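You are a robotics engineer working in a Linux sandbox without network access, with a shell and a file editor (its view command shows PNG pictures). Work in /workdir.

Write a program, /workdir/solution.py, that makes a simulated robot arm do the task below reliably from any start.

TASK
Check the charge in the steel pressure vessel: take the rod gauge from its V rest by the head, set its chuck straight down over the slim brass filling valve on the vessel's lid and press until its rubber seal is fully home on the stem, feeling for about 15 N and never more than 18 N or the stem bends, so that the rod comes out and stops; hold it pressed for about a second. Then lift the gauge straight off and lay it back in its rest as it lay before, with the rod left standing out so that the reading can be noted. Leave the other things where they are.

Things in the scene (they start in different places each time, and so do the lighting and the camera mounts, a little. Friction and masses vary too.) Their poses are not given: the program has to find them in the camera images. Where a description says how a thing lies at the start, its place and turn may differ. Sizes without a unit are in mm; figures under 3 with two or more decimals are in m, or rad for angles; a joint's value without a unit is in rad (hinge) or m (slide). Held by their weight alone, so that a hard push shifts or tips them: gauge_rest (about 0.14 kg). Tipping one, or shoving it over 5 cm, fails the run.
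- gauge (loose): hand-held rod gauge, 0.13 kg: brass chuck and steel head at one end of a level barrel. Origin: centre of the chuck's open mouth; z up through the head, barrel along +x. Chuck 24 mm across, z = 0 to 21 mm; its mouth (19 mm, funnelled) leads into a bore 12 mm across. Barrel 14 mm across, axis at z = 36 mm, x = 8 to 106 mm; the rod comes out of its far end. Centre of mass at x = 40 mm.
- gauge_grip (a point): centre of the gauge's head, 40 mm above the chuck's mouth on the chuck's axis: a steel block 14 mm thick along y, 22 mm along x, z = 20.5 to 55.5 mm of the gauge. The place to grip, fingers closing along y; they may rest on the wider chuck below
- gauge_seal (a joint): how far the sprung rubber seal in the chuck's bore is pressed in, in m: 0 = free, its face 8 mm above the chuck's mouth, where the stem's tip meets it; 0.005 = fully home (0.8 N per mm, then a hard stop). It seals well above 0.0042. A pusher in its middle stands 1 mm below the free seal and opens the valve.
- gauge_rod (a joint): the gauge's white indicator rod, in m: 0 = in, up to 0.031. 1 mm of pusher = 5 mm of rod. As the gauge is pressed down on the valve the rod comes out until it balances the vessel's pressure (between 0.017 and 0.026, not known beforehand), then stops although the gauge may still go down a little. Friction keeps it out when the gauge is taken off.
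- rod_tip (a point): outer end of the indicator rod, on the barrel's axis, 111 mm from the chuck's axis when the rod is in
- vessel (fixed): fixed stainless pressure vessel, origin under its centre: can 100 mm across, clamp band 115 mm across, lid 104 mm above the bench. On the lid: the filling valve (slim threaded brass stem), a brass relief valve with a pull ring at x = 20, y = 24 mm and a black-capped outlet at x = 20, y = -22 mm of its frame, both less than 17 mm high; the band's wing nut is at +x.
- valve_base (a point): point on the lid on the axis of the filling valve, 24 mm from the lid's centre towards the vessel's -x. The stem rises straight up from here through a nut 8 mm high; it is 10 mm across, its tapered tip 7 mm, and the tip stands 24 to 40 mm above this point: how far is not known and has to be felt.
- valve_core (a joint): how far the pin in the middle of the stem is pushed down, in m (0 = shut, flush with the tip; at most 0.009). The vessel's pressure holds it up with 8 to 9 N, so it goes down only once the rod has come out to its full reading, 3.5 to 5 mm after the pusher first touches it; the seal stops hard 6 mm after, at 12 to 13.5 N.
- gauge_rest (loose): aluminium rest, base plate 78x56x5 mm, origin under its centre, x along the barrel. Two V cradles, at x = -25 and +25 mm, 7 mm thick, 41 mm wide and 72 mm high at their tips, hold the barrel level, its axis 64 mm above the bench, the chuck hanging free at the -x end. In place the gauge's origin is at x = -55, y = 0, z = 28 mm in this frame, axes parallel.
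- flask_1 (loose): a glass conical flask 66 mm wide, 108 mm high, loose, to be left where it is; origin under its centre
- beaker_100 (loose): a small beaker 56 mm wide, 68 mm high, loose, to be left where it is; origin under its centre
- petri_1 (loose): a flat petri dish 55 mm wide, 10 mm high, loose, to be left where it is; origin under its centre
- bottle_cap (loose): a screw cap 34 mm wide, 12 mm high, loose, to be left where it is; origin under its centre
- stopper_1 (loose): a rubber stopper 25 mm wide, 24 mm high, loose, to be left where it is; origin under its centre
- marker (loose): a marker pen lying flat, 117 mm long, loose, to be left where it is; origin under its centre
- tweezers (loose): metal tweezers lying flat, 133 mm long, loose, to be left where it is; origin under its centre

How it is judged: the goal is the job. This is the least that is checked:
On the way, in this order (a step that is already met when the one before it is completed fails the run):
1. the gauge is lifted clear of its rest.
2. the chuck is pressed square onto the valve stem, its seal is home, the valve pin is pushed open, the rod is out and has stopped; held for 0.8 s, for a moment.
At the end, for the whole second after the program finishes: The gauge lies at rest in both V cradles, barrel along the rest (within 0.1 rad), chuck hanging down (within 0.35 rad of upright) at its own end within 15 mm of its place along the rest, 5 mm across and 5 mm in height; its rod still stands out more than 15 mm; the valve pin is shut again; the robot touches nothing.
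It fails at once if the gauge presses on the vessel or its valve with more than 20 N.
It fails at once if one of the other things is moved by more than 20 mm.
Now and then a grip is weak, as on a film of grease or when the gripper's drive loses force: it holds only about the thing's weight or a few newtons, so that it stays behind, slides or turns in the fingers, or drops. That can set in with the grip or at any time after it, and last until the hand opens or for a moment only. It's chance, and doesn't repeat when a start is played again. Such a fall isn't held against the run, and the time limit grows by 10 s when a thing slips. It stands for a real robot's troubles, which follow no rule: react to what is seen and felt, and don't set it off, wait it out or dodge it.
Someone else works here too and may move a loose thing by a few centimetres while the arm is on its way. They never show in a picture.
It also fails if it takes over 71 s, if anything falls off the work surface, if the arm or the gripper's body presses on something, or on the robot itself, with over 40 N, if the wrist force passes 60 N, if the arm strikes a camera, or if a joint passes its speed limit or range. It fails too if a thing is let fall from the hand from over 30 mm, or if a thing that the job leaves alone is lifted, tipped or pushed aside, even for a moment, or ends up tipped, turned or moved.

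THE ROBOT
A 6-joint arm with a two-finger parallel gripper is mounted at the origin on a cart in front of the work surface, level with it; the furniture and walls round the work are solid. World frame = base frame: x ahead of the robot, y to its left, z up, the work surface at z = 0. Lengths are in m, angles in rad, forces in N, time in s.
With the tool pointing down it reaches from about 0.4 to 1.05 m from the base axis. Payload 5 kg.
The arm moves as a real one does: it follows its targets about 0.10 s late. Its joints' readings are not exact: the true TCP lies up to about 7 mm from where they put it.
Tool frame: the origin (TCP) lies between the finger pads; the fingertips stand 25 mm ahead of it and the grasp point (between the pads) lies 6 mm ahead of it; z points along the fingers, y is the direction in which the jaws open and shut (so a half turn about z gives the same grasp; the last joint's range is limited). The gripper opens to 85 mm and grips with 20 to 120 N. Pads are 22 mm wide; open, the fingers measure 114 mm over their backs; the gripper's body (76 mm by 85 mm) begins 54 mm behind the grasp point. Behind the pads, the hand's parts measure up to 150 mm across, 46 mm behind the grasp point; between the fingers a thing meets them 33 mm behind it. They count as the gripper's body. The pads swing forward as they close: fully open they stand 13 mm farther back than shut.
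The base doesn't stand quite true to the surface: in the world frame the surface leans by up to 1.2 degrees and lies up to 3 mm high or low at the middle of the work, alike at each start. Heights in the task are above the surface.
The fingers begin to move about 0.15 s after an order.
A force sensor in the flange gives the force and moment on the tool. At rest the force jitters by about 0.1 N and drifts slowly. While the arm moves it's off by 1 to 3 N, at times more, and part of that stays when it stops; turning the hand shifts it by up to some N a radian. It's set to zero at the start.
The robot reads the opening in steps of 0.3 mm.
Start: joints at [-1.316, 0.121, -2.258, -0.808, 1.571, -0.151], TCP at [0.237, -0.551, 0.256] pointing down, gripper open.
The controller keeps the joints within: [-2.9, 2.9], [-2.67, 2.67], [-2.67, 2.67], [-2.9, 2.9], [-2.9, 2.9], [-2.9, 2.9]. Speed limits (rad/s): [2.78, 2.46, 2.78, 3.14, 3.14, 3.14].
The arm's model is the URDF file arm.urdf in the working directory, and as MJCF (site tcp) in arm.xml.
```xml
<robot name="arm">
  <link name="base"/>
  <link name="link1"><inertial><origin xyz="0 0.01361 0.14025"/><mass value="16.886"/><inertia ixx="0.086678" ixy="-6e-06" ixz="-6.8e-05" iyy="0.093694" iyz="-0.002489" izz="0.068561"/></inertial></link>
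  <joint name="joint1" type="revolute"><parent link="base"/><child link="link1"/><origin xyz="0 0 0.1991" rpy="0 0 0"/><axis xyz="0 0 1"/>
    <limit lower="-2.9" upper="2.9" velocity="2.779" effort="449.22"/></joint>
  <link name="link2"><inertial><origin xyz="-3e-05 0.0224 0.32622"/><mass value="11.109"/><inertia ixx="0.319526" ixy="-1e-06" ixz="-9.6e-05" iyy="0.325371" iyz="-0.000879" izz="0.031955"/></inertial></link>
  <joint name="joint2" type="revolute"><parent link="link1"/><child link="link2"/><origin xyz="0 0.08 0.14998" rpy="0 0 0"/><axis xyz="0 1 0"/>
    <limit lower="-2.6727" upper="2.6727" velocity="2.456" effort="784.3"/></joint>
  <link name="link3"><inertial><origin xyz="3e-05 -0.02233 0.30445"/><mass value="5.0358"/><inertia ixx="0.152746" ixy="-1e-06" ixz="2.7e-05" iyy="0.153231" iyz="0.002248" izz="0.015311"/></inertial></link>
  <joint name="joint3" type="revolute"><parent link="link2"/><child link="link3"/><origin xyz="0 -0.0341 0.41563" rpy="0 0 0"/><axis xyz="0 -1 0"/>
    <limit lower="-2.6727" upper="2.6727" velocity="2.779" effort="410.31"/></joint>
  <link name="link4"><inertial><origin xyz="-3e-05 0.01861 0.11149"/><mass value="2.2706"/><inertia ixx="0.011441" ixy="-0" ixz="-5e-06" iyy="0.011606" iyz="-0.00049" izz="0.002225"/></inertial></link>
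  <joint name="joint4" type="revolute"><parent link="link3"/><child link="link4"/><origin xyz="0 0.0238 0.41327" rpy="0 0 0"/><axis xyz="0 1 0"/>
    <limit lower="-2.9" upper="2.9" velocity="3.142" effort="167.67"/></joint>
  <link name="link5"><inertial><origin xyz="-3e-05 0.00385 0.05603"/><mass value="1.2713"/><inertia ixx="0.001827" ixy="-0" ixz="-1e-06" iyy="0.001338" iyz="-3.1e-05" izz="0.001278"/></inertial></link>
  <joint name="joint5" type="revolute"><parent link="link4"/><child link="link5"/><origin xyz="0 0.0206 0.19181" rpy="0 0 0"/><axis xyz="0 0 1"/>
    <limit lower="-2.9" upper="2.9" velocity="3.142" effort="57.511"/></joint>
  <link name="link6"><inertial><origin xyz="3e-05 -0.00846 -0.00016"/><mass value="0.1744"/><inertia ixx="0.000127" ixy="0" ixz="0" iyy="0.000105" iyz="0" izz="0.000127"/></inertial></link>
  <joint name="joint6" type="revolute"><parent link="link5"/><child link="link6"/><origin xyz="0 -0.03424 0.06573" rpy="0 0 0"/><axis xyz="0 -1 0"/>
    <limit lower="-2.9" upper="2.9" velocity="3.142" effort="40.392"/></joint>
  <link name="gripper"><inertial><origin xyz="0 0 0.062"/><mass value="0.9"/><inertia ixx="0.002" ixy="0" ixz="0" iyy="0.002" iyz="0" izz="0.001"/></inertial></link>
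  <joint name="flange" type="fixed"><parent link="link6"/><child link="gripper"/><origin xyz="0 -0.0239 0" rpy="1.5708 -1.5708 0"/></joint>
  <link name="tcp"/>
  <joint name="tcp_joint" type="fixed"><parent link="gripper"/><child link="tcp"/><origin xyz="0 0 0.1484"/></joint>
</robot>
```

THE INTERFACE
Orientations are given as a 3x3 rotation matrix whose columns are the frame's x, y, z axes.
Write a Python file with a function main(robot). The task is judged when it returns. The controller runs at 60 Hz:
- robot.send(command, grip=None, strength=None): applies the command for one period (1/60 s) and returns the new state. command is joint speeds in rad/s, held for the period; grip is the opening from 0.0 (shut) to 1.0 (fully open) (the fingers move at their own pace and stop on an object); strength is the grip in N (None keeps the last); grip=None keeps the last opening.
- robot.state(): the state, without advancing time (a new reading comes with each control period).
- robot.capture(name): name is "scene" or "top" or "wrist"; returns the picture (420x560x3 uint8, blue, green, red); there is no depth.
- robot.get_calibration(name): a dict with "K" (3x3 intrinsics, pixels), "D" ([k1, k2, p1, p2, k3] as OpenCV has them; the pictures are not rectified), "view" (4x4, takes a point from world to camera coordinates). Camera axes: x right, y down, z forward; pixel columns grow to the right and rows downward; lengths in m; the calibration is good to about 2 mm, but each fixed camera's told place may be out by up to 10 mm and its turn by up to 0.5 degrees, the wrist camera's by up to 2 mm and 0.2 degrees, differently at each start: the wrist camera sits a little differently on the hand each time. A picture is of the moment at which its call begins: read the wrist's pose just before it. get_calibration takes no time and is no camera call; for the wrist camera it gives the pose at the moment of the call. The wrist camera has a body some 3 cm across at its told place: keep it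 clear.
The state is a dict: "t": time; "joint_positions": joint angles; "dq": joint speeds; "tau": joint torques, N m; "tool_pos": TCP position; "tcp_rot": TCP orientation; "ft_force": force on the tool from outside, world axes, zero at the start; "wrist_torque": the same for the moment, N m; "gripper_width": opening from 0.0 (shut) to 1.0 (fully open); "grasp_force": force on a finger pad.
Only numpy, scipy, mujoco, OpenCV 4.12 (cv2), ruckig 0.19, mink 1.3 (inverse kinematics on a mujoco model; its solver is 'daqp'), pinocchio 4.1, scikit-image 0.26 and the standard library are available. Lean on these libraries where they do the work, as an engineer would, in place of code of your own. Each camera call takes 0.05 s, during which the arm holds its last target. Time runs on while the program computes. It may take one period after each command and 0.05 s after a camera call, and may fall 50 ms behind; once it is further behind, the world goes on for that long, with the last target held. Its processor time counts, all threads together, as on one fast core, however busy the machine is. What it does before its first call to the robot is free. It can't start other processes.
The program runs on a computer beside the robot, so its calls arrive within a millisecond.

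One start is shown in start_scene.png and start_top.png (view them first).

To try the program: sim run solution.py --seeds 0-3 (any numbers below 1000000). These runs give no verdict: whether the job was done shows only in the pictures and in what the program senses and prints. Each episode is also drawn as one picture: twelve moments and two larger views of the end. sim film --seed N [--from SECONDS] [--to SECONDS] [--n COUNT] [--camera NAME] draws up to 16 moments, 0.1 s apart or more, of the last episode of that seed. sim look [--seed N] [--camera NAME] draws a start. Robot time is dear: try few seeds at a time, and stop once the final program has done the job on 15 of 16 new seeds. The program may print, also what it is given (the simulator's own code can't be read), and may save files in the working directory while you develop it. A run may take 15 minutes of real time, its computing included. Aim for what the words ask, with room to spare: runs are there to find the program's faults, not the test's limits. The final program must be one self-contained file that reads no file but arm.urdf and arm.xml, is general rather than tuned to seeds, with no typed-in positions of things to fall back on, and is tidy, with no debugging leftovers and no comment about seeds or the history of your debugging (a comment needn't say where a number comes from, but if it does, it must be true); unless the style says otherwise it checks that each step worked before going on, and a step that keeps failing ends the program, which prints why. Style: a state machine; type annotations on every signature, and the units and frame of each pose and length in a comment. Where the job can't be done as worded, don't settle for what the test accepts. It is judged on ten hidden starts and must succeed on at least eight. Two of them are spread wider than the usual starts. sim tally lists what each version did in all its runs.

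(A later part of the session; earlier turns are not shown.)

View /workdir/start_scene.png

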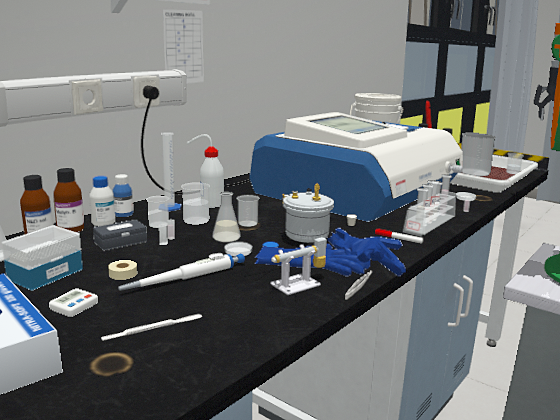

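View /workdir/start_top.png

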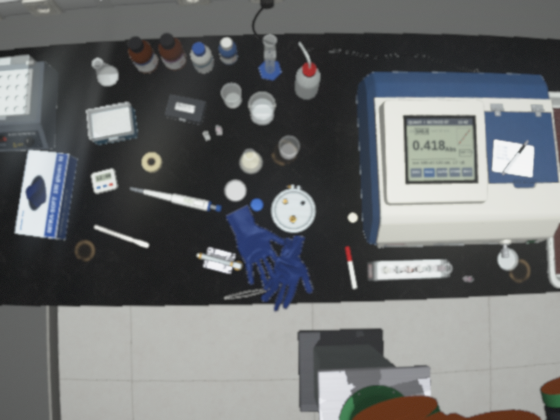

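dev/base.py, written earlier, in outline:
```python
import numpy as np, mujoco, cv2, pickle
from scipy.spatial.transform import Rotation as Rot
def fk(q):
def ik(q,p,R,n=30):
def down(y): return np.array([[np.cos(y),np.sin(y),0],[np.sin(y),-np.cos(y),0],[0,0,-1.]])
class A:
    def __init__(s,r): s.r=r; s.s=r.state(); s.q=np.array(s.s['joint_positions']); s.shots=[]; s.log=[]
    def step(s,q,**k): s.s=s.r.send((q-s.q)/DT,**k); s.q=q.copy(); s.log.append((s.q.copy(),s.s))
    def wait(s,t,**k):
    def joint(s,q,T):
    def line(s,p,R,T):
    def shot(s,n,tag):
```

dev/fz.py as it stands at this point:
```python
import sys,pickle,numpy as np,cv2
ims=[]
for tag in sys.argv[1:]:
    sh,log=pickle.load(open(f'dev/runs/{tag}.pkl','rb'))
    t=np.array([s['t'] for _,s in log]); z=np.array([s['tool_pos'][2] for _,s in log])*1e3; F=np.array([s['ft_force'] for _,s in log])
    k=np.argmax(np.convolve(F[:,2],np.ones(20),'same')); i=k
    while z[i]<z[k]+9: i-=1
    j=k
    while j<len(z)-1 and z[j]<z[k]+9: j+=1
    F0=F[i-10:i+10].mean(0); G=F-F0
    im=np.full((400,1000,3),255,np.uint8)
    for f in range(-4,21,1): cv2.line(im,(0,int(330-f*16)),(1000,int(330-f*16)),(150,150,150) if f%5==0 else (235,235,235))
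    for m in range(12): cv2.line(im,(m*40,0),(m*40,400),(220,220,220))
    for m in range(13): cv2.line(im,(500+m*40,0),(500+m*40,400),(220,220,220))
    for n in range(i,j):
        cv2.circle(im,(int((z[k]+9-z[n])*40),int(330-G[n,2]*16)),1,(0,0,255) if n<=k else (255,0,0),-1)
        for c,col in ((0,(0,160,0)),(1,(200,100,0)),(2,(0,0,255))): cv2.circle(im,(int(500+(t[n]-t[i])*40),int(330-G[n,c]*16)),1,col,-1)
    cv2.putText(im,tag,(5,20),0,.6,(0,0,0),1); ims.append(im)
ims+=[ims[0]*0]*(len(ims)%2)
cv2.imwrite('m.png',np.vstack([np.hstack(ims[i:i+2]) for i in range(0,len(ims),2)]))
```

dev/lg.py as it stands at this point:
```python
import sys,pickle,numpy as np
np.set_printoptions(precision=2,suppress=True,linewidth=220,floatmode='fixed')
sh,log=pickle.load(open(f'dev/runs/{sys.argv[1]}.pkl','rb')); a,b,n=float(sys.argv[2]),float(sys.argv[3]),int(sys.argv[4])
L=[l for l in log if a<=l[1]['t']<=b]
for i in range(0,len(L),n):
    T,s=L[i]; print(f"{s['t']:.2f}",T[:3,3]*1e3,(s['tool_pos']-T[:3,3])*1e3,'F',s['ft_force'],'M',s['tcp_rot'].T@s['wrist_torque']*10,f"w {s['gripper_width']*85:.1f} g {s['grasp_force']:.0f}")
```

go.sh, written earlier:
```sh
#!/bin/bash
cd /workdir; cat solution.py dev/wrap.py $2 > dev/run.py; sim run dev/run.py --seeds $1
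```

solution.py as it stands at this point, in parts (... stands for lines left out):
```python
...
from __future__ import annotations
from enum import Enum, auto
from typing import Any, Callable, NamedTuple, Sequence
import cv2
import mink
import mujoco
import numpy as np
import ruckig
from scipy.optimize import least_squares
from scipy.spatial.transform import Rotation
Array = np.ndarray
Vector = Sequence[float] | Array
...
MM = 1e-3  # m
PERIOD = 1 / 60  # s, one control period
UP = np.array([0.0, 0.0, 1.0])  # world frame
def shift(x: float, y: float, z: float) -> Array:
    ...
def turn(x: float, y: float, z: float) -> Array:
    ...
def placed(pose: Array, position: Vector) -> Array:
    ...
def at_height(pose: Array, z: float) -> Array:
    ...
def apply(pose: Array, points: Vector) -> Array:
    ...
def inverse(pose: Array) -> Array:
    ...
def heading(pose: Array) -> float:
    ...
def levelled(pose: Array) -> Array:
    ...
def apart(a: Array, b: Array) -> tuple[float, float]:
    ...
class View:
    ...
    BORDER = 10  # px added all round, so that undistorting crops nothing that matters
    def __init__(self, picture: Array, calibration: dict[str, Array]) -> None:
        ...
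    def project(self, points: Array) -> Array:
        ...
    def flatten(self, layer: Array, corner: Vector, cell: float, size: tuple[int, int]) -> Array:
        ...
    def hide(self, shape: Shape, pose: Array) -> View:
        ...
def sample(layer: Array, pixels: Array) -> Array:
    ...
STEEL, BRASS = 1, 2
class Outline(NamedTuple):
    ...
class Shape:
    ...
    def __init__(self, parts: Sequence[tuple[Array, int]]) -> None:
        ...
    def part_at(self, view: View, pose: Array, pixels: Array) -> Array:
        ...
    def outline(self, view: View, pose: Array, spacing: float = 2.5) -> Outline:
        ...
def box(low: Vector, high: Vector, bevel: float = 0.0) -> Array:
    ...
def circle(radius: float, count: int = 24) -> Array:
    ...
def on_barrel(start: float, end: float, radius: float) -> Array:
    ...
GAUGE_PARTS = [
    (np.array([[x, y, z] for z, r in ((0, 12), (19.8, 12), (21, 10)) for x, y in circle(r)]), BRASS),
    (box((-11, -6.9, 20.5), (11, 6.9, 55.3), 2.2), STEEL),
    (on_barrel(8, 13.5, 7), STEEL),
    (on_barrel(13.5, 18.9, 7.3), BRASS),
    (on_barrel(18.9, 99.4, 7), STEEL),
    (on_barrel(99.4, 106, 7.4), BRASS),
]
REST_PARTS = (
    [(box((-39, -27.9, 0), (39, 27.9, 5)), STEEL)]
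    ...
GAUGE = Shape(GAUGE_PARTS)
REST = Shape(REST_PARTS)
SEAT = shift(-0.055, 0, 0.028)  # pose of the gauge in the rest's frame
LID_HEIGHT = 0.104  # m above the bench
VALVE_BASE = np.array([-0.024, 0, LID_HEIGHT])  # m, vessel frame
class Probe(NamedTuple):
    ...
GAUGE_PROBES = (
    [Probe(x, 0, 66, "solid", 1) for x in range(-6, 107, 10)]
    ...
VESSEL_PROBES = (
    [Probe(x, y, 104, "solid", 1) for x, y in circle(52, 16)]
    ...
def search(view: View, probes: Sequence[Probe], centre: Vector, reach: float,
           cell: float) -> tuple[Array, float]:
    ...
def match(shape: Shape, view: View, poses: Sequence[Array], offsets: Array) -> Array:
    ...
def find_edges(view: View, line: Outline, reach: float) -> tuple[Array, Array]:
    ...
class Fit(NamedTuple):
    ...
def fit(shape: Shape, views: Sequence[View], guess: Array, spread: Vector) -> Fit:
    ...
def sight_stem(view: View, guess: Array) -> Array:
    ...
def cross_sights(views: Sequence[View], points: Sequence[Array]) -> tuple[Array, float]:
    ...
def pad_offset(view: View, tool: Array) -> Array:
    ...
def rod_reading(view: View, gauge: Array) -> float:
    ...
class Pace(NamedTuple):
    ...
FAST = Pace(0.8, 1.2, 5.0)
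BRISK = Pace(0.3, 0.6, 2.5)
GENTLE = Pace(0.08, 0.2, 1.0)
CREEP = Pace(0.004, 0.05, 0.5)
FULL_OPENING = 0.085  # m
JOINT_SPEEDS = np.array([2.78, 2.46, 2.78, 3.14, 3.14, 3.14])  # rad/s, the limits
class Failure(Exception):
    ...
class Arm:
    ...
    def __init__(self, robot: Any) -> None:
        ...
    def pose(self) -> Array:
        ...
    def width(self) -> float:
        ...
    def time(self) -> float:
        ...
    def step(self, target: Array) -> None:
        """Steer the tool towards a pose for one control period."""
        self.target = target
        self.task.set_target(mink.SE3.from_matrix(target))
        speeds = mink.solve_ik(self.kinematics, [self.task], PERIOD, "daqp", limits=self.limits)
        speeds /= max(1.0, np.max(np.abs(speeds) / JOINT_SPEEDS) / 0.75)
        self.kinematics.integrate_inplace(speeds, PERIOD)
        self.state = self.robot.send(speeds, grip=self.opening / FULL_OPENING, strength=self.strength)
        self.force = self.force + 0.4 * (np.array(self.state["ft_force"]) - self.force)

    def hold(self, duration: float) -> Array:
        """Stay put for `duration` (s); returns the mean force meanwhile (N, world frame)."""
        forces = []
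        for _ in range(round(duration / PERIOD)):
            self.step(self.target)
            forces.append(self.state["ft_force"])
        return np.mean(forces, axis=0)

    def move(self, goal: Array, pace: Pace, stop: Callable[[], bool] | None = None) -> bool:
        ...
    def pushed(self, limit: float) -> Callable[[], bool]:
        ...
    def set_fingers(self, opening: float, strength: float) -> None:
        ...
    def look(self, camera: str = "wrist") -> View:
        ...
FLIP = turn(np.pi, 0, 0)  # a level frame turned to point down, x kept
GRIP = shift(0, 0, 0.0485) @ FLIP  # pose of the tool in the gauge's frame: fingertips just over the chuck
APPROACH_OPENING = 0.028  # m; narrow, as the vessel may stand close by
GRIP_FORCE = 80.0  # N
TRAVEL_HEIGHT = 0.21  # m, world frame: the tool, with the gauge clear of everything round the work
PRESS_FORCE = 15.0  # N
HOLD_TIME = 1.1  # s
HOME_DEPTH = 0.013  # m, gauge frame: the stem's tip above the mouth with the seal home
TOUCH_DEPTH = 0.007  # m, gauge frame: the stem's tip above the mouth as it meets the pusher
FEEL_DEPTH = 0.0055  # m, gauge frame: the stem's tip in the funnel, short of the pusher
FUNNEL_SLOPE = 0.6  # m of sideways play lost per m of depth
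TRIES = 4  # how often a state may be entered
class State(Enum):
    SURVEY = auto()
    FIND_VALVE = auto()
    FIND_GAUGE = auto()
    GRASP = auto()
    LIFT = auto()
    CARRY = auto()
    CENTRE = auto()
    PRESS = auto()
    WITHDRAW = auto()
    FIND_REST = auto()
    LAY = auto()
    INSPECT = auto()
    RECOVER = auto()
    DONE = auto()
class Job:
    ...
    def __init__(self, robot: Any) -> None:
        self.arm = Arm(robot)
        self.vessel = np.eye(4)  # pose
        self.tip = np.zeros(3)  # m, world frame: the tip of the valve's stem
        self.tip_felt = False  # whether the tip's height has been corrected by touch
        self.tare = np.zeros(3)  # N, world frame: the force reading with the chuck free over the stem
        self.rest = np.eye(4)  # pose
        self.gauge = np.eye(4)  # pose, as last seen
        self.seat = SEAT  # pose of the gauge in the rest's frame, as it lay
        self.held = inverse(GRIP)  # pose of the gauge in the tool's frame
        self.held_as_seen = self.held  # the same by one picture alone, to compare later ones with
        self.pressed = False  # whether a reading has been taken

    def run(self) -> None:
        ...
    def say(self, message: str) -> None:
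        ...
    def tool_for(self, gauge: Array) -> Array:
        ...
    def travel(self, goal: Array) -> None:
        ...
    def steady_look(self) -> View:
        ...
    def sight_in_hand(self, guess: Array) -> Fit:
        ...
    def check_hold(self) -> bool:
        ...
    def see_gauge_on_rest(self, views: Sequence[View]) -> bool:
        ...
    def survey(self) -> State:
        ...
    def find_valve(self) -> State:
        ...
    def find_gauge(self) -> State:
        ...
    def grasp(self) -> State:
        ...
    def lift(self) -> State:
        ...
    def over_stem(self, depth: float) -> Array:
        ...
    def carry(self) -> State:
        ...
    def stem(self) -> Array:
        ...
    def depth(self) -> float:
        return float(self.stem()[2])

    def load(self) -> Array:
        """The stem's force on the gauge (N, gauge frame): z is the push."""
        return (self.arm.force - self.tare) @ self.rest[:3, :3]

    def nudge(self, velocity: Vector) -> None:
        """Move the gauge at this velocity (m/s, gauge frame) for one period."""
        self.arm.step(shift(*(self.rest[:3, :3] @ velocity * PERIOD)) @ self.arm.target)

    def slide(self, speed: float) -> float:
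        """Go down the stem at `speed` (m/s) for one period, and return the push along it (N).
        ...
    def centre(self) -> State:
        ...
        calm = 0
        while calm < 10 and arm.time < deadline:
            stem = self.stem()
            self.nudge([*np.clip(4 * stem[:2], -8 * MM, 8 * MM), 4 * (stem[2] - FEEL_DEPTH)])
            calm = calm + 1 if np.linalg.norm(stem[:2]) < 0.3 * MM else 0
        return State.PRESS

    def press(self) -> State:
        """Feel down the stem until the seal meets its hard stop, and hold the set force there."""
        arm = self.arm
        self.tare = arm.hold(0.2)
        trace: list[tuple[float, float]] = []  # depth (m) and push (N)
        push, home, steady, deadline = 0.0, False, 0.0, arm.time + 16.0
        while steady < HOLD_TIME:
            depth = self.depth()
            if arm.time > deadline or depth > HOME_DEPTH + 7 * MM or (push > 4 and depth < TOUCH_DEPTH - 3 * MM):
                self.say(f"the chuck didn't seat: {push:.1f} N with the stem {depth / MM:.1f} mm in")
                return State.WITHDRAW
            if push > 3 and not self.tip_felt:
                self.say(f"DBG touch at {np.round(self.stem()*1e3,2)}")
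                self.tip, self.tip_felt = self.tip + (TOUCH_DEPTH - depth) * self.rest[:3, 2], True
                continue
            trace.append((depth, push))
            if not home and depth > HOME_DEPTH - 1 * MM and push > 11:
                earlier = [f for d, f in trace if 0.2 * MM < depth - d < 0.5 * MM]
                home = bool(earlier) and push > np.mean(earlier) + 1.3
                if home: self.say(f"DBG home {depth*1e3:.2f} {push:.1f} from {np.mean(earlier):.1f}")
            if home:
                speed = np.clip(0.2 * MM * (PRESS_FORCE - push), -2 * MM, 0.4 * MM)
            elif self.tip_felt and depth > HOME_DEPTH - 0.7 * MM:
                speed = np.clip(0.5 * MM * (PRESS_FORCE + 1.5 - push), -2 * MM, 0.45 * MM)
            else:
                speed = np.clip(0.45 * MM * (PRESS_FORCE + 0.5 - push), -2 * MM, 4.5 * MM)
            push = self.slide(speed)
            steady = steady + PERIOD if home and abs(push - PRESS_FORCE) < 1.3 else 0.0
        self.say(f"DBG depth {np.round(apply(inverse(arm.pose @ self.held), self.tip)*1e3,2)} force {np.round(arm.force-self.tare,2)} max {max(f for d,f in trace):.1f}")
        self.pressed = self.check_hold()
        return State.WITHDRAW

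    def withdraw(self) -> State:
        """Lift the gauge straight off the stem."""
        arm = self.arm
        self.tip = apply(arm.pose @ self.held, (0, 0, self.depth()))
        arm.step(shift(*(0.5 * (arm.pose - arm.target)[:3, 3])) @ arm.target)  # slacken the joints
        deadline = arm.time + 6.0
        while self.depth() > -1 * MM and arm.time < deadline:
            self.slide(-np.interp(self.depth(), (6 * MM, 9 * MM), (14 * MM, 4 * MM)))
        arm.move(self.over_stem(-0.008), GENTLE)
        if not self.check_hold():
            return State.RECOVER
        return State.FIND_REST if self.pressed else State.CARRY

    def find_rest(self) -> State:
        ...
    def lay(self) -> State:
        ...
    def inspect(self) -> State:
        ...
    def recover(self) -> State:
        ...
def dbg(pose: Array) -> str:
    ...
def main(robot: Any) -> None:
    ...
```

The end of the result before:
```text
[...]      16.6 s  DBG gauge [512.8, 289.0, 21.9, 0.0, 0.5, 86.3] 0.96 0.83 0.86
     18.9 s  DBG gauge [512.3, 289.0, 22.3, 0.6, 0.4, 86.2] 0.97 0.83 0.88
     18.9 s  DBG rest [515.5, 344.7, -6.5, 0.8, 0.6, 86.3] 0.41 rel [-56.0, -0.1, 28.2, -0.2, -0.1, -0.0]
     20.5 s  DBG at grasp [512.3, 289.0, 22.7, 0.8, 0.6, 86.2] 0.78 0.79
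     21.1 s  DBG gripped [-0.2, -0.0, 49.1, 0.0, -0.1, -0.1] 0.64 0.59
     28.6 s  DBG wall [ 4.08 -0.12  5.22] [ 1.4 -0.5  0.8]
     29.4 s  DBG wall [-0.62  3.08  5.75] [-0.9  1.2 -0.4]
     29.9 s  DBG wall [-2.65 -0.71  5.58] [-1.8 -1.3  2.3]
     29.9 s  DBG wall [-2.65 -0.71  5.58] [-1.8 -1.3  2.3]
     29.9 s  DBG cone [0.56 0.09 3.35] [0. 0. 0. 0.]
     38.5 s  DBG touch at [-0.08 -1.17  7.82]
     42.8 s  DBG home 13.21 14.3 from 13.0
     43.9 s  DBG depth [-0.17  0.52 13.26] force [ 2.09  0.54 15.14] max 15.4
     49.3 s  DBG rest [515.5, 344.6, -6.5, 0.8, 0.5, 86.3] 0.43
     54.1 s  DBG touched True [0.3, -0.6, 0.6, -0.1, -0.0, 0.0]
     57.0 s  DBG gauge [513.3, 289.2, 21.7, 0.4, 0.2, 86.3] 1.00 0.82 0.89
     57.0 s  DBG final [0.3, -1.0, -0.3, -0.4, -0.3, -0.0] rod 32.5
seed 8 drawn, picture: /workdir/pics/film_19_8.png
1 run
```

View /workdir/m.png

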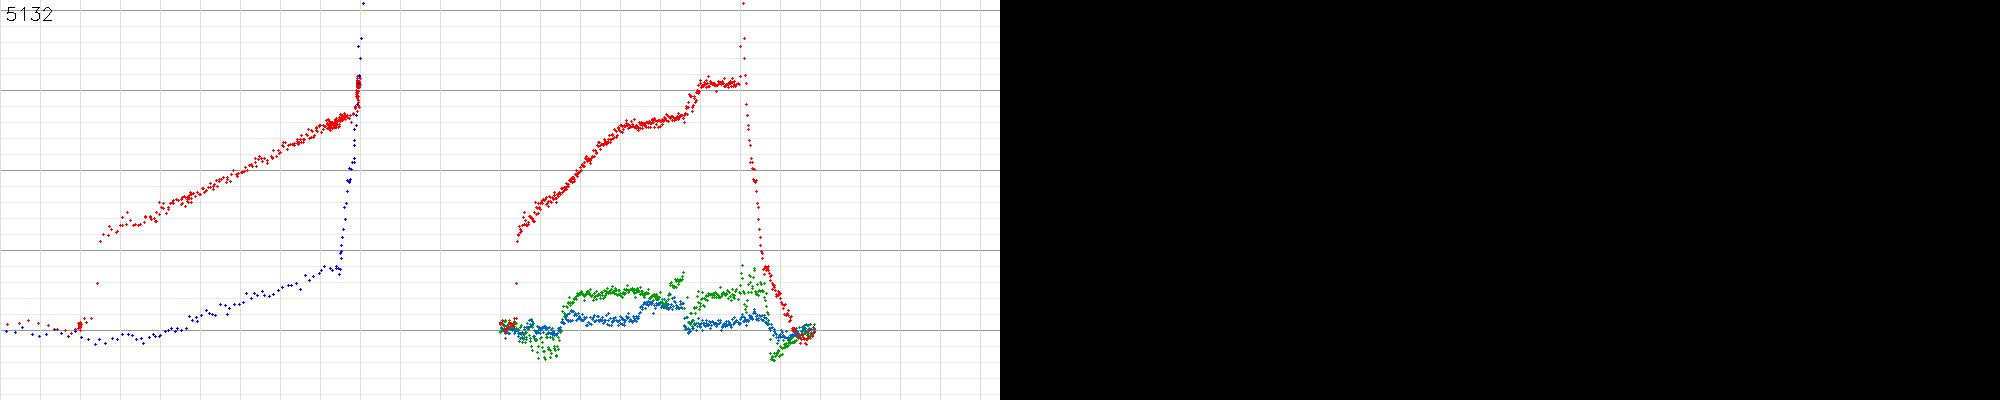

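```bash
cd /workdir; cp dev/runs/5132.pkl dev/osc_5132.pkl; cat > dev/id.py <<'E'
import pickle,numpy as np,sys,glob
sys.path.insert(0,'dev')
from base import *
np.set_printoptions(precision=3,suppress=True,linewidth=200)
for f in sorted(glob.glob('dev/runs_a/*')+glob.glob('dev/slip*')+['dev/osc_5132.pkl']):
    sh,log=pickle.load(open(f,'rb')); t=np.array([s['t'] for _,s in log]); g=np.array([s['grasp_force'] for _,s in log]); w=np.array([s['gripper_width']*85 for _,s in log])
    m=(g>3)&(g<60)&(w<14.2); m=np.convolve(m,np.ones(3),'same')>2.5; print(f,t[m][[0,-1]] if m.any() else '',g[m].min() if m.any() else '')
sh,log=pickle.load(open('dev/osc_5132.pkl','rb'))
t=np.array([s['t'] for _,s in log]); q=np.array([s['joint_positions'] for _,s in log]); dq=np.array([s['dq'] for _,s in log]); tau=np.array([s['tau'] for _,s in log])
qc=np.array([ik(s['joint_positions'],T[:3,3],T[:3,:3]) for T,s in log]); g=[]
for a in q:
    D.qpos[:]=a; D.qvel[:]=0; mujoco.mj_forward(M,D); g.append(D.qfrc_bias.copy())
g=np.array(g)
def plot(a,b):
    m=(t>a)&(t<b); ims=[]
    for j in range(4):
        im=np.full((330,1000,3),255,np.uint8); x=(t[m]-a)/(b-a)*1000; c=qc[m,j].mean()
        for k in range(-8,9): cv2.line(im,(0,165+k*20),(1000,165+k*20),(225,225,225))
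        for k in np.arange(0,b-a,.5): cv2.line(im,(int(k/(b-a)*1000),0),(int(k/(b-a)*1000),330),(225,225,225))
        tq=(tau-g)[m,j]
        for y,col in (((qc[m,j]-c)*2e4,(0,0,255)),((q[m,j]-c)*2e4,(255,0,0)),((tq-tq.mean())*(6,4,6,20)[j],(0,160,0))): cv2.polylines(im,[np.c_[x,165-y].astype(np.int32)],False,col)
        ims.append(im)
    return np.vstack(ims)
cv2.imwrite('m.png',np.hstack([plot(25.5,33.5),plot(37,46)]))
E
python dev/id.py
```

View /workdir/m.png

```text
dev/osc_5132.pkl [12.208 12.658] 29.489255172084086
dev/runs_a/0672.pkl  
dev/runs_a/0907.pkl  
dev/runs_a/1161.pkl  
dev/runs_a/4638.pkl  
dev/runs_a/5132.pkl  
dev/runs_a/5897.pkl  
dev/runs_a/6858.pkl  
dev/runs_a/7358.pkl  
dev/runs_a/7796.pkl  
dev/runs_a/8575.pkl  
dev/slip_1161.pkl [15.917 15.933] 18.403122124727815
dev/slip_5132.pkl [12.3   12.783] 9.319213752205542
```

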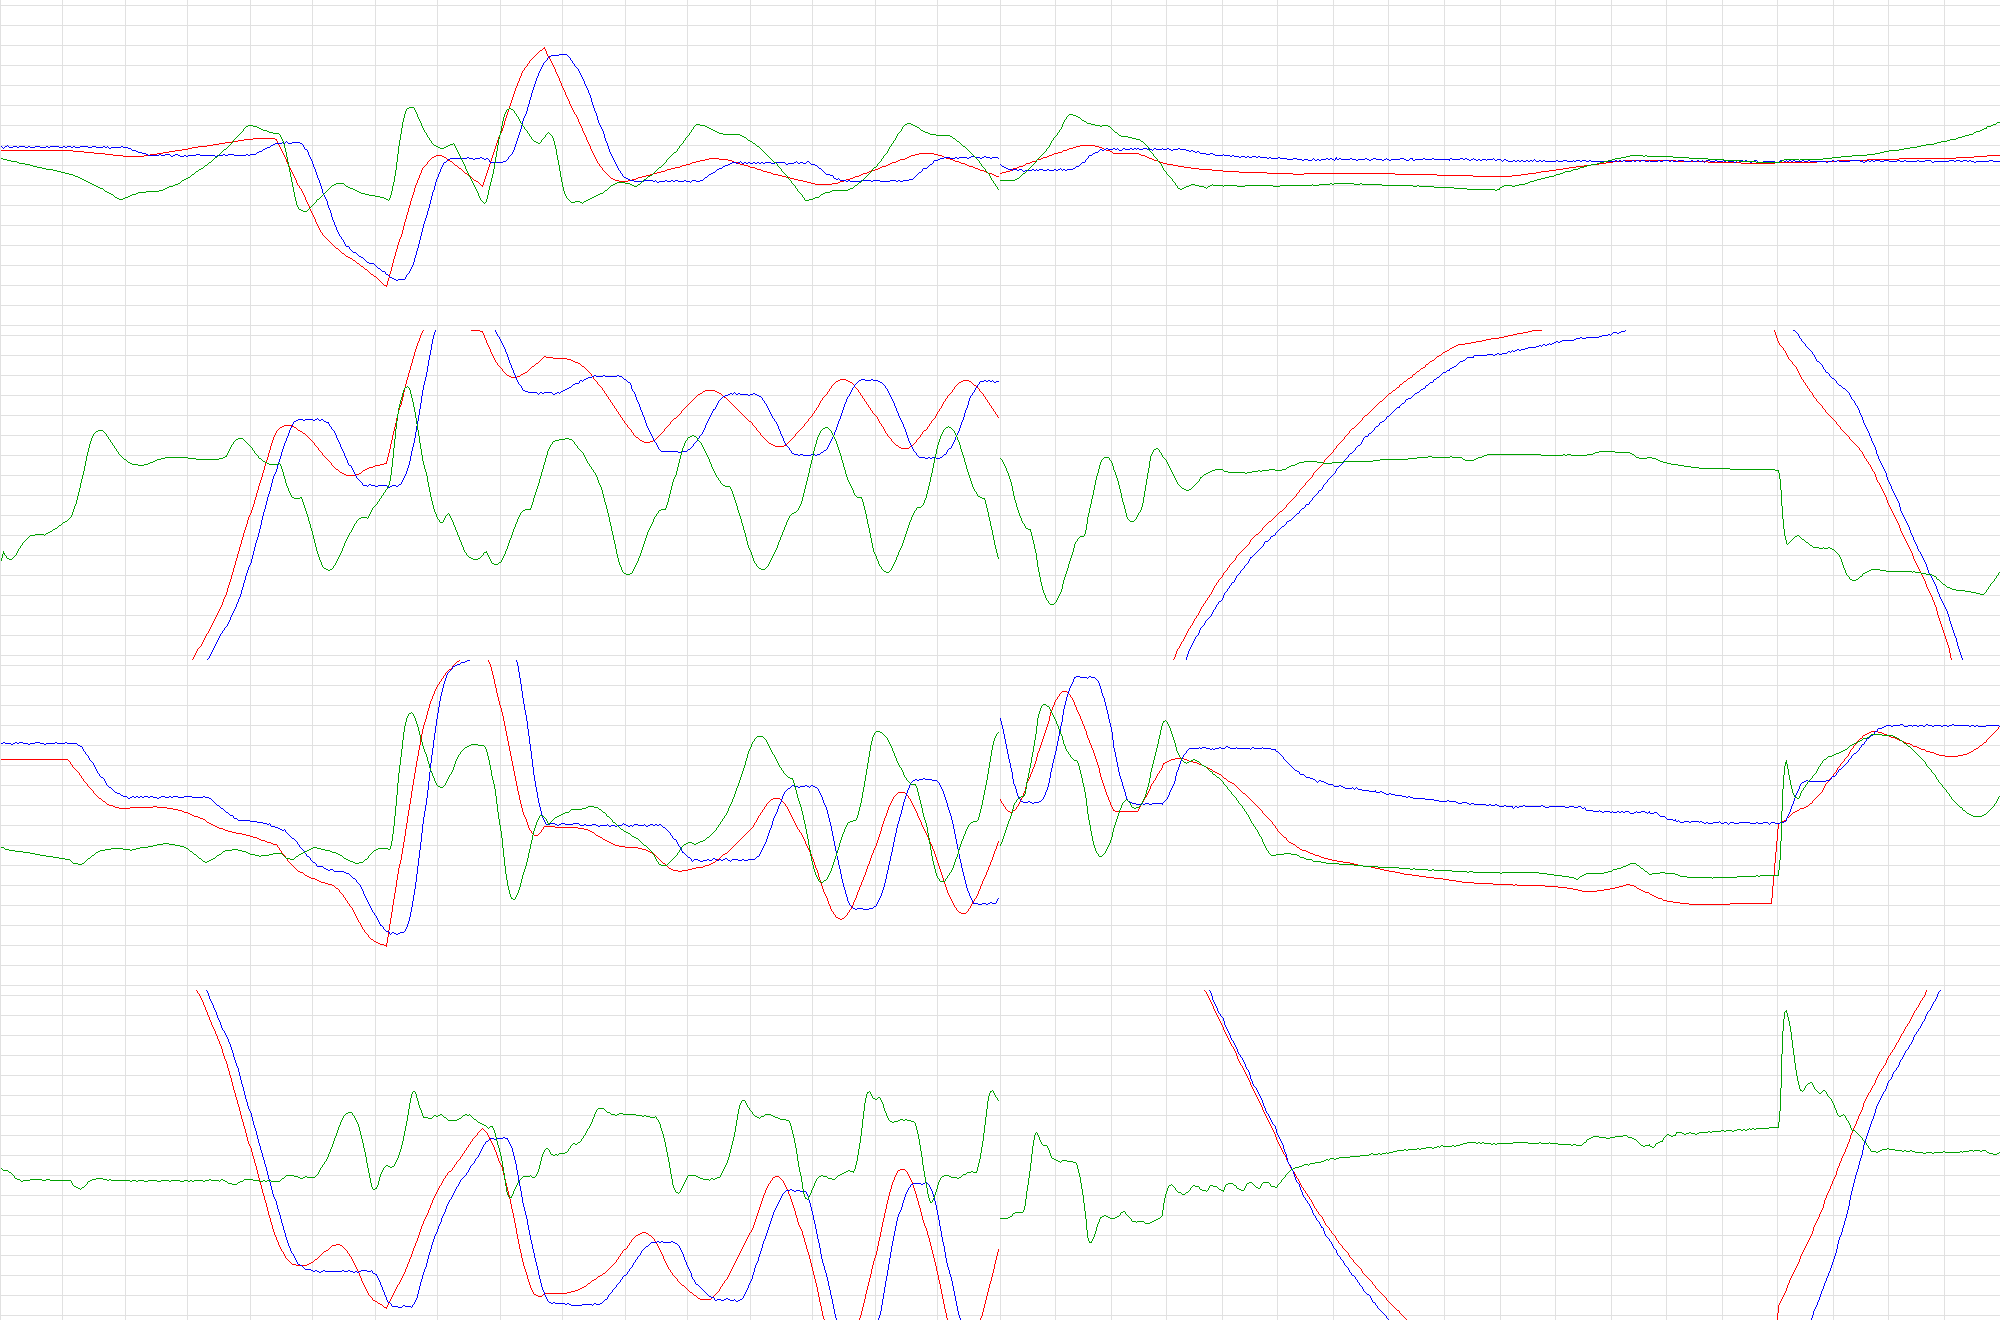

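```bash
cd /workdir; python - <<'E'
s=open('solution.py').read()
def rep(a,b,new):
    global s
    i=s.index(a); j=s.index(b,i); s=s[:i]+new+s[j:]
def sub(a,b):
    global s
    assert a in s,a
    s=s.replace(a,b)
rep("    def nudge(self","    def press(",'''    def steer(self, velocity: Vector, depth_too: bool = True) -> None:
        """Move the stem's tip through the chuck at this velocity (m/s, gauge frame) for one period.

        What the arm falls short of its aim, through joint friction, is slowly made up.
        """
        self.aims.append(self.aims[-1] + PERIOD * np.asarray(velocity))
        step = PERIOD * (velocity + 1.5 * (self.aims[0] - self.stem()) * (1, 1, depth_too))
        self.arm.step(shift(*(-self.rest[:3, :3] @ step)) @ self.arm.target)

    def slide(self, speed: float) -> float:
        """Go down the stem at `speed` (m/s) for one period, giving way sideways; returns the push (N)."""
        load = self.load()
        give = 0.6 * MM * load[:2] * max(1 - 0.5 / (np.linalg.norm(load[:2]) + 1e-6), 0)  # m/s
        self.steer([*-give, speed], depth_too=False)
        return float(load[2])

    def steer_towards(self, goal: Array, speed: float) -> bool:
        """Steer the tip towards a point (m, gauge frame) at `speed` (m/s); True once it is aimed there."""
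        way = goal - self.aims[-1]
        self.steer(way / max(np.linalg.norm(way) / speed, PERIOD))
        return bool(np.linalg.norm(way) < speed * PERIOD)

    def centre(self) -> State:
        """Feel the funnel's wall on four sides of the stem's tip, to find the true axis."""
        arm = self.arm
        self.tare = arm.hold(0.25)
        self.aims.extend([self.stem()] * self.aims.maxlen)
        middle = np.array([0, 0, FEEL_DEPTH])  # m, gauge frame
        while not self.steer_towards(middle, 8 * MM if self.depth() > 1 * MM else 5 * MM):
            if self.load()[2] > 3:
                self.say("the chuck doesn't go over the stem")
                return State.WITHDRAW
        walls = []  # m, gauge frame: the tip where it met the wall
        for x, y in circle(1, 4):
            way = np.array([x, y, 0])
            while not self.steer_towards(middle + 1.5 * MM * way, 9 * MM):
                pass
            while self.load() @ way < 1.2:
                if self.steer_towards(middle + 7 * MM * way, 4 * MM):
                    self.say("no wall to feel")
                    return State.WITHDRAW
            walls.append(self.stem())
            self.say(f"DBG wall {np.round(walls[-1]*1e3,2)} {np.round(self.load(),1)}")
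        walls = np.array(walls) / MM
        cone = least_squares(lambda p: np.hypot(*(walls[:, :2] - p[:2]).T)
                             + FUNNEL_SLOPE * walls[:, 2] - p[2], [0, 0, 6])
        self.say(f"DBG cone {np.round(cone.x,2)} {np.round(cone.fun,2)}")
        self.tip = self.tip - self.rest[:3, :2] @ cone.x[:2] * MM
        self.aims.extend([self.aims[-1] - np.r_[cone.x[:2], 0] * MM] * self.aims.maxlen)
        while not self.steer_towards(middle, 8 * MM):
            pass
        for _ in range(30):
            self.steer(np.zeros(3))
        return State.PRESS

''')
sub("        self.tare = arm.hold(0.2)\n        trace","        trace")
sub('''        self.tip = apply(arm.pose @ self.held, (0, 0, self.depth()))
        arm.step(shift(*(0.5 * (arm.pose - arm.target)[:3, 3])) @ arm.target)  # slacken the joints
''','''        arm.raise_shoulder(0.002, 0.25)
''')
sub('''    def hold(self''','''    def raise_shoulder(self, angle: float, duration: float) -> None:
        """Turn the shoulder alone back by `angle` (rad) over `duration` (s).

        It has the most friction: unless it leads when a press is let off, the wrist presses harder first.
        """
        for _ in range(round(duration / PERIOD)):
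            self.send(np.array([0, -angle / duration, 0, 0, 0, 0]))
        self.target = self.kinematics.get_transform_frame_to_world("tcp", "site").as_matrix()

    def hold(self''')
sub('''        speeds /= max(1.0, np.max(np.abs(speeds) / JOINT_SPEEDS) / 0.75)
''','''        self.send(speeds / max(1.0, np.max(np.abs(speeds) / JOINT_SPEEDS) / 0.75))

    def send(self, speeds: Array) -> None:
        """Order joint speeds (rad/s) for one control period."""
''')
sub("        self.rest = np.eye(4)  # pose\n","        self.aims: deque[Array] = deque(maxlen=8)  # m, gauge frame: the tip as aimed over the arm's lag\n        self.rest = np.eye(4)  # pose\n")
sub("from enum","from collections import deque\nfrom enum")
sub('''            push = self.slide(speed)
''','''            push = self.slide(speed)
            if len(trace)%30==0: self.say(f"DBG   {np.round(self.stem()*1e3,2)} {np.round(self.load(),1)}")
''')
open('solution.py','w').write(s)
E
dev/go.sh 8 | grep -v '  [A-Z_]*$'; python dev/fz.py 5132
```

View /workdir/m.png

```text
seed 8: ran (21.75 s, 0.15 s of it while the program computed)
  peaks (forces smoothed over 0.04 s; joint_speed as a share of its limit): {'wrist_N': 6.84, 'joint_speed': 0.65}
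  printed:
    tag 5132
      0.0 s  DBG cam [-0.1 -0.6 -0.3]
      0.1 s  DBG [618.3, 229.9, 0.0, 0.0, 0.0, 40.0] 0.86 [516.3, 289.9, 0.0, 0.0, 0.0, 85.0] 0.93
      6.0 s  DBG tip [596.8 220.2 126.2] miss 0.24 off [-1.  -1.2 22.2] 0.99
      7.6 s  DBG gauge [512.6, 290.2, 22.0, 0.2, 0.4, 86.2] 0.96 0.83 0.88
      9.8 s  DBG gauge [512.2, 290.2, 22.2, 0.7, 0.4, 86.2] 0.99 0.81 0.86
      9.8 s  DBG rest [515.5, 345.0, -6.6, 0.7, 0.5, 86.2] 0.39 rel [-55.2, -0.0, 28.3, -0.0, -0.2, -0.0]
     11.4 s  DBG at grasp [512.2, 290.2, 22.6, 1.0, 0.5, 86.2] 0.78 0.78
     12.1 s  DBG gripped [-0.2, -0.0, 49.1, 0.0, -0.1, -0.1] 0.64 0.58
     18.5 s  the chuck doesn't go over the stem
     19.8 s  DBG held [-5.1, -0.1, 51.0, 0.0, -6.4, 0.1] 0.47 0.55 w 12.6 g 83
    Stopped: the gauge slipped
seed 8 drawn, picture: /workdir/pics/film_20_8.png
1 run
```

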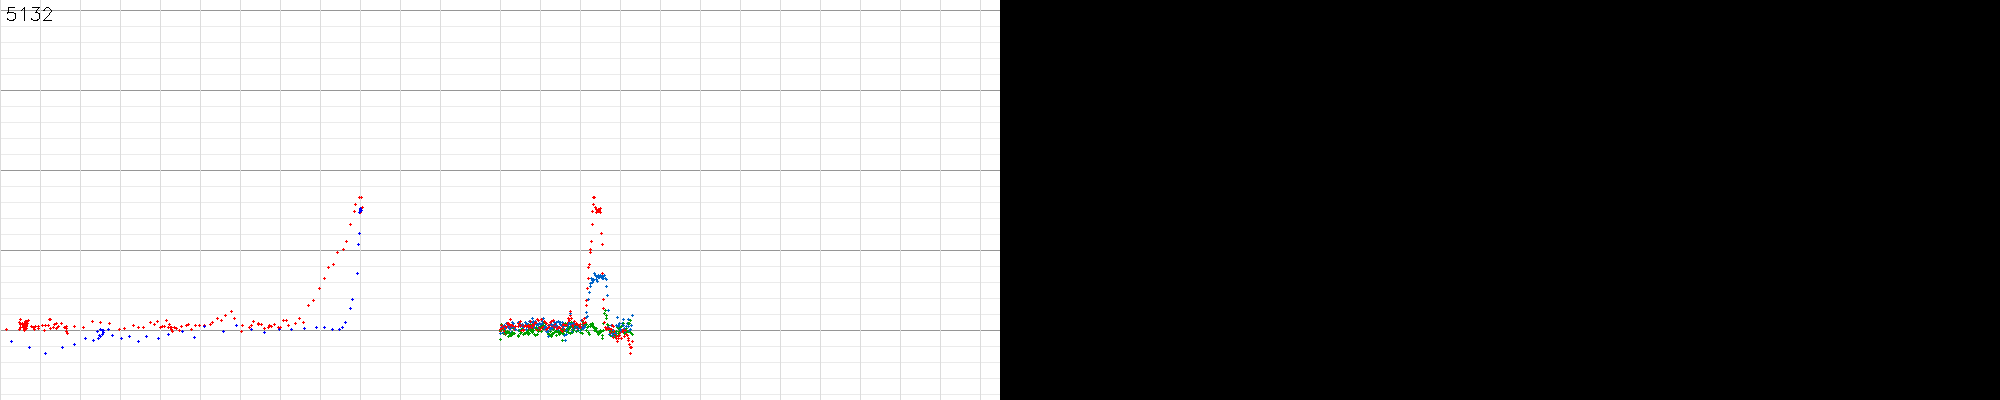

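```bash
cd /workdir; cp dev/runs/5132.pkl dev/slip3_5132.pkl; python dev/lg.py 5132 16.3 19.9 4; python - <<'E'
import pickle,numpy as np,cv2
sh,log=pickle.load(open('dev/osc_5132.pkl','rb'))
for T,s in log:
    if 12.1<s['t']<12.9: print(round(s['t'],2),round(s['grasp_force'],1),round(s['gripper_width']*85,1),end=' | ')
ims=[]
for f in ('slip3_5132','slip_1161'):
    sh,log=pickle.load(open(f'dev/{f}.pkl','rb')); w=[s for s in sh if s['cam']=='wrist']
    ims.append(np.hstack([w[-3]['im'],w[-1]['im'],sh[-1]['im']]))
cv2.imwrite('m.png',np.vstack(ims))
E
```

View /workdir/m.png

```text
16.30 [597.61 220.78 180.21] [-0.20  0.02  0.97] F [ 5.57  5.68 -1.41] M [ 0.07 -0.64 -0.22] w 12.9 g 79
16.37 [597.61 220.78 179.52] [-0.11  0.08  0.07] F [ 6.24  5.91 -1.25] M [ 0.00 -0.61 -0.11] w 12.9 g 79
16.43 [597.61 220.78 179.32] [ 0.09  0.12 -0.16] F [ 5.88  5.90 -1.55] M [-0.06 -0.54 -0.20] w 12.9 g 79
16.50 [597.61 220.78 179.31] [0.29 0.16 0.07] F [ 6.00  5.99 -1.11] M [-0.09 -0.53 -0.14] w 12.9 g 79
16.57 [597.61 220.78 179.31] [0.39 0.17 0.29] F [ 5.86  5.84 -0.69] M [-0.07 -0.59 -0.20] w 12.9 g 79
16.63 [597.61 220.78 179.31] [0.46 0.18 0.58] F [ 5.92  6.11 -1.12] M [-0.10 -0.57 -0.23] w 12.9 g 79
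16.75 [597.61 220.78 179.31] [0.53 0.23 0.85] F [ 5.79  5.69 -0.94] M [ 0.06 -0.60 -0.08] w 12.9 g 79
16.82 [597.61 220.78 179.31] [0.56 0.20 0.89] F [ 5.96  5.92 -1.05] M [ 0.06 -0.56 -0.12] w 12.9 g 79
16.88 [597.61 220.78 179.31] [0.56 0.24 0.90] F [ 6.34  5.99 -1.31] M [ 0.06 -0.60 -0.23] w 12.9 g 79
16.95 [597.61 220.78 179.31] [0.61 0.17 0.95] F [ 6.38  5.74 -1.10] M [-0.04 -0.49 -0.14] w 12.9 g 79
17.02 [597.60 220.78 179.14] [0.57 0.22 1.06] F [ 6.12  5.89 -1.09] M [ 0.01 -0.55 -0.04] w 12.9 g 79
17.08 [597.58 220.77 178.82] [0.61 0.21 1.43] F [ 6.12  5.91 -1.15] M [-0.04 -0.50 -0.20] w 12.9 g 79
17.15 [597.55 220.76 178.47] [0.66 0.24 1.85] F [ 6.13  6.17 -1.20] M [-0.04 -0.61 -0.14] w 12.9 g 79
17.22 [597.51 220.74 178.09] [0.72 0.29 2.24] F [ 6.33  6.08 -0.95] M [ 0.01 -0.52 -0.21] w 12.9 g 79
17.28 [597.47 220.73 177.68] [0.76 0.30 2.33] F [ 6.31  6.14 -1.19] M [ 0.02 -0.57 -0.12] w 12.9 g 79
17.35 [597.43 220.71 177.28] [0.73 0.28 2.12] F [ 6.44  6.24 -1.21] M [-0.08 -0.57 -0.15] w 12.9 g 79
17.42 [597.40 220.70 176.92] [0.60 0.27 1.61] F [ 6.66  5.84 -0.81] M [-0.02 -0.51 -0.28] w 12.9 g 79
17.48 [597.39 220.69 176.62] [0.45 0.22 1.12] F [ 6.05  5.66 -1.26] M [ 0.09 -0.59 -0.13] w 12.9 g 79
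17.55 [597.39 220.68 176.35] [0.30 0.20 0.73] F [ 5.83  5.84 -0.85] M [-0.04 -0.58 -0.16] w 12.9 g 79
17.62 [597.41 220.67 176.10] [0.31 0.19 0.68] F [ 5.96  5.91 -1.09] M [ 0.01 -0.57 -0.13] w 12.9 g 79
17.68 [597.41 220.67 175.85] [0.36 0.12 0.76] F [ 6.10  6.03 -0.96] M [-0.01 -0.61 -0.23] w 12.9 g 79
17.75 [597.41 220.67 175.57] [0.46 0.11 0.97] F [ 6.03  5.67 -1.45] M [ 0.01 -0.48 -0.09] w 12.9 g 79
17.82 [597.39 220.67 175.27] [0.57 0.09 1.15] F [ 6.03  6.21 -1.25] M [-0.07 -0.53 -0.13] w 12.9 g 79
17.88 [597.36 220.68 174.96] [0.64 0.07 1.23] F [ 5.94  5.82 -1.05] M [-0.05 -0.49 -0.15] w 12.9 g 79
17.95 [597.32 220.68 174.63] [0.61 0.10 1.22] F [ 6.07  5.42 -1.04] M [ 0.04 -0.53 -0.22] w 12.9 g 78
18.02 [597.30 220.68 174.31] [0.54 0.03 1.10] F [ 6.18  6.07 -0.61] M [-0.04 -0.05 -0.14] w 13.4 g 34
18.08 [597.28 220.69 174.00] [0.47 0.06 0.98] F [ 6.63  6.07 -0.59] M [-0.15 -0.09 -0.12] w 12.6 g 83
18.15 [597.27 220.69 173.71] [0.40 0.01 0.84] F [ 6.13  6.14 -1.08] M [ 0.14 -0.55 -0.22] w 12.6 g 83
18.22 [597.26 220.69 173.41] [0.45 0.00 0.89] F [ 6.45  5.86 -1.01] M [ 0.00 -0.59 -0.26] w 12.6 g 83
18.28 [597.22 220.69 172.91] [0.51 0.01 1.15] F [ 6.43  5.87 -1.09] M [-0.16 -0.47 -0.10] w 12.6 g 83
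18.35 [597.18 220.69 172.40] [0.59 0.01 1.37] F [ 5.95  5.95 -0.77] M [ 0.22 -0.64 -0.24] w 12.6 g 83
18.42 [597.13 220.68 171.87] [0.66 0.03 1.49] F [ 6.43  5.89 -0.60] M [-0.01 -0.00 -0.28] w 12.6 g 83
18.48 [597.08 220.68 171.33] [0.69 0.05 1.53] F [6.32 6.58 1.28] M [ 0.07  2.43 -0.27] w 12.6 g 83
18.55 [597.04 220.67 170.93] [0.77 0.09 1.47] F [6.51 8.44 3.53] M [ 0.54  5.36 -0.36] w 12.6 g 84
18.62 [597.04 220.67 170.93] [0.83 0.14 1.07] F [6.55 8.69 6.06] M [ 0.54  6.44 -0.31] w 12.6 g 84
18.68 [597.04 220.67 170.93] [0.81 0.18 0.85] F [6.28 9.11 6.33] M [ 1.18  6.66 -0.32] w 12.6 g 84
18.75 [597.04 220.67 170.93] [0.85 0.14 0.91] F [5.86 9.14 6.22] M [ 1.11  6.80 -0.23] w 12.6 g 84
18.82 [597.37 220.79 172.65] [ 0.51  0.04 -0.79] F [6.14 9.16 5.98] M [ 1.30  6.67 -0.37] w 12.6 g 84
18.88 [597.35 220.89 173.59] [ 0.57 -0.04 -1.56] F [6.14 8.95 0.55] M [ 1.17  6.44 -0.26] w 12.6 g 84
18.95 [597.34 220.99 174.52] [ 0.36 -0.22 -2.16] F [ 6.91  8.86 -1.33] M [-1.41  6.13 -0.23] w 12.6 g 83
19.02 [597.37 221.09 175.45] [ 0.11 -0.35 -2.23] F [ 6.28  5.91 -1.27] M [-0.12  0.45 -0.18] w 12.6 g 83
19.08 [597.40 221.13 176.38] [ 0.06 -0.43 -1.81] F [ 6.08  6.00 -1.32] M [ 0.13 -0.50 -0.15] w 12.6 g 83
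19.15 [597.43 221.17 177.32] [ 0.05 -0.47 -1.34] F [ 6.07  5.69 -1.79] M [-0.04 -0.49 -0.21] w 12.6 g 83
19.22 [597.44 221.20 177.79] [ 0.00 -0.45 -0.62] F [ 6.09  5.99 -1.74] M [-0.16 -0.47 -0.13] w 12.6 g 83
19.28 [597.45 221.18 177.95] [-0.07 -0.46  0.08] F [ 6.08  6.11 -1.66] M [-0.04 -0.49 -0.12] w 12.6 g 83
19.35 [597.47 221.14 178.55] [-0.12 -0.35 -0.13] F [ 6.11  5.67 -1.43] M [-0.16 -0.48 -0.20] w 12.6 g 83
19.42 [597.51 221.07 179.63] [-0.33 -0.24 -1.30] F [ 5.93  5.85 -1.77] M [-0.07 -0.54 -0.14] w 12.6 g 83
19.48 [597.57 220.98 180.92] [-0.54 -0.16 -2.55] F [ 6.09  6.14 -1.69] M [ 0.12 -0.51 -0.07] w 12.6 g 83
19.55 [597.62 220.90 182.13] [-0.48 -0.01 -2.84] F [ 6.75  5.60 -2.40] M [-0.06 -0.51 -0.30] w 12.6 g 83
19.62 [597.65 220.84 182.96] [-0.13  0.12 -1.86] F [ 5.38  6.88 -1.63] M [-0.13 -0.47 -0.13] w 12.6 g 83
19.68 [597.66 220.82 183.27] [ 0.32  0.25 -0.15] F [ 5.64  6.52 -1.07] M [-0.05 -0.49 -0.18] w 12.6 g 83
19.75 [597.66 220.81 183.31] [0.73 0.33 1.40] F [ 5.77  5.99 -1.47] M [-0.11 -0.39 -0.10] w 12.6 g 83
19.87 [597.66 220.81 183.31] [0.77 0.34 1.80] F [ 6.01  5.93 -1.57] M [-0.18 -0.37 -0.09] w 12.6 g 83
12.19 31.4 13.4 | 12.21 31.1 13.4 | 12.22 30.9 13.4 | 12.24 30.8 13.4 | 12.26 30.7 13.4 | 12.28 30.7 13.4 | 12.29 30.7 13.4 | 12.31 30.7 13.4 | 12.32 30.7 13.4 | 12.34 30.7 13.4 | 12.36 30.7 13.4 | 12.38 30.7 13.4 | 12.39 30.7 13.4 | 12.41 30.7 13.4 | 12.43 30.7 13.4 | 12.44 30.7 13.4 | 12.46 30.6 13.4 | 12.47 30.5 13.4 | 12.49 30.5 13.4 | 12.51 30.4 13.4 | 12.53 30.3 13.4 | 12.54 30.2 13.4 | 12.56 30.1 13.4 | 12.57 30.0 13.4 | 12.59 29.9 13.4 | 12.61 29.8 13.4 | 12.62 29.7 13.4 | 12.64 29.6 13.4 | 12.66 29.5 13.4 | 12.68 29.4 13.4 | 12.69 84.2 12.6 | 12.71 83.5 12.6 | 12.72 83.5 12.6 | 12.74 83.5 12.6 | 12.76 83.5 12.6 | 12.78 83.5 12.6 | 12.79 83.5 12.6 | 12.81 83.5 12.6 | 12.82 83.5 12.6 | 12.84 83.5 12.6 | 12.86 83.5 12.6 | 12.88 83.5 12.6 | 12.89 83.5 12.6 |
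```

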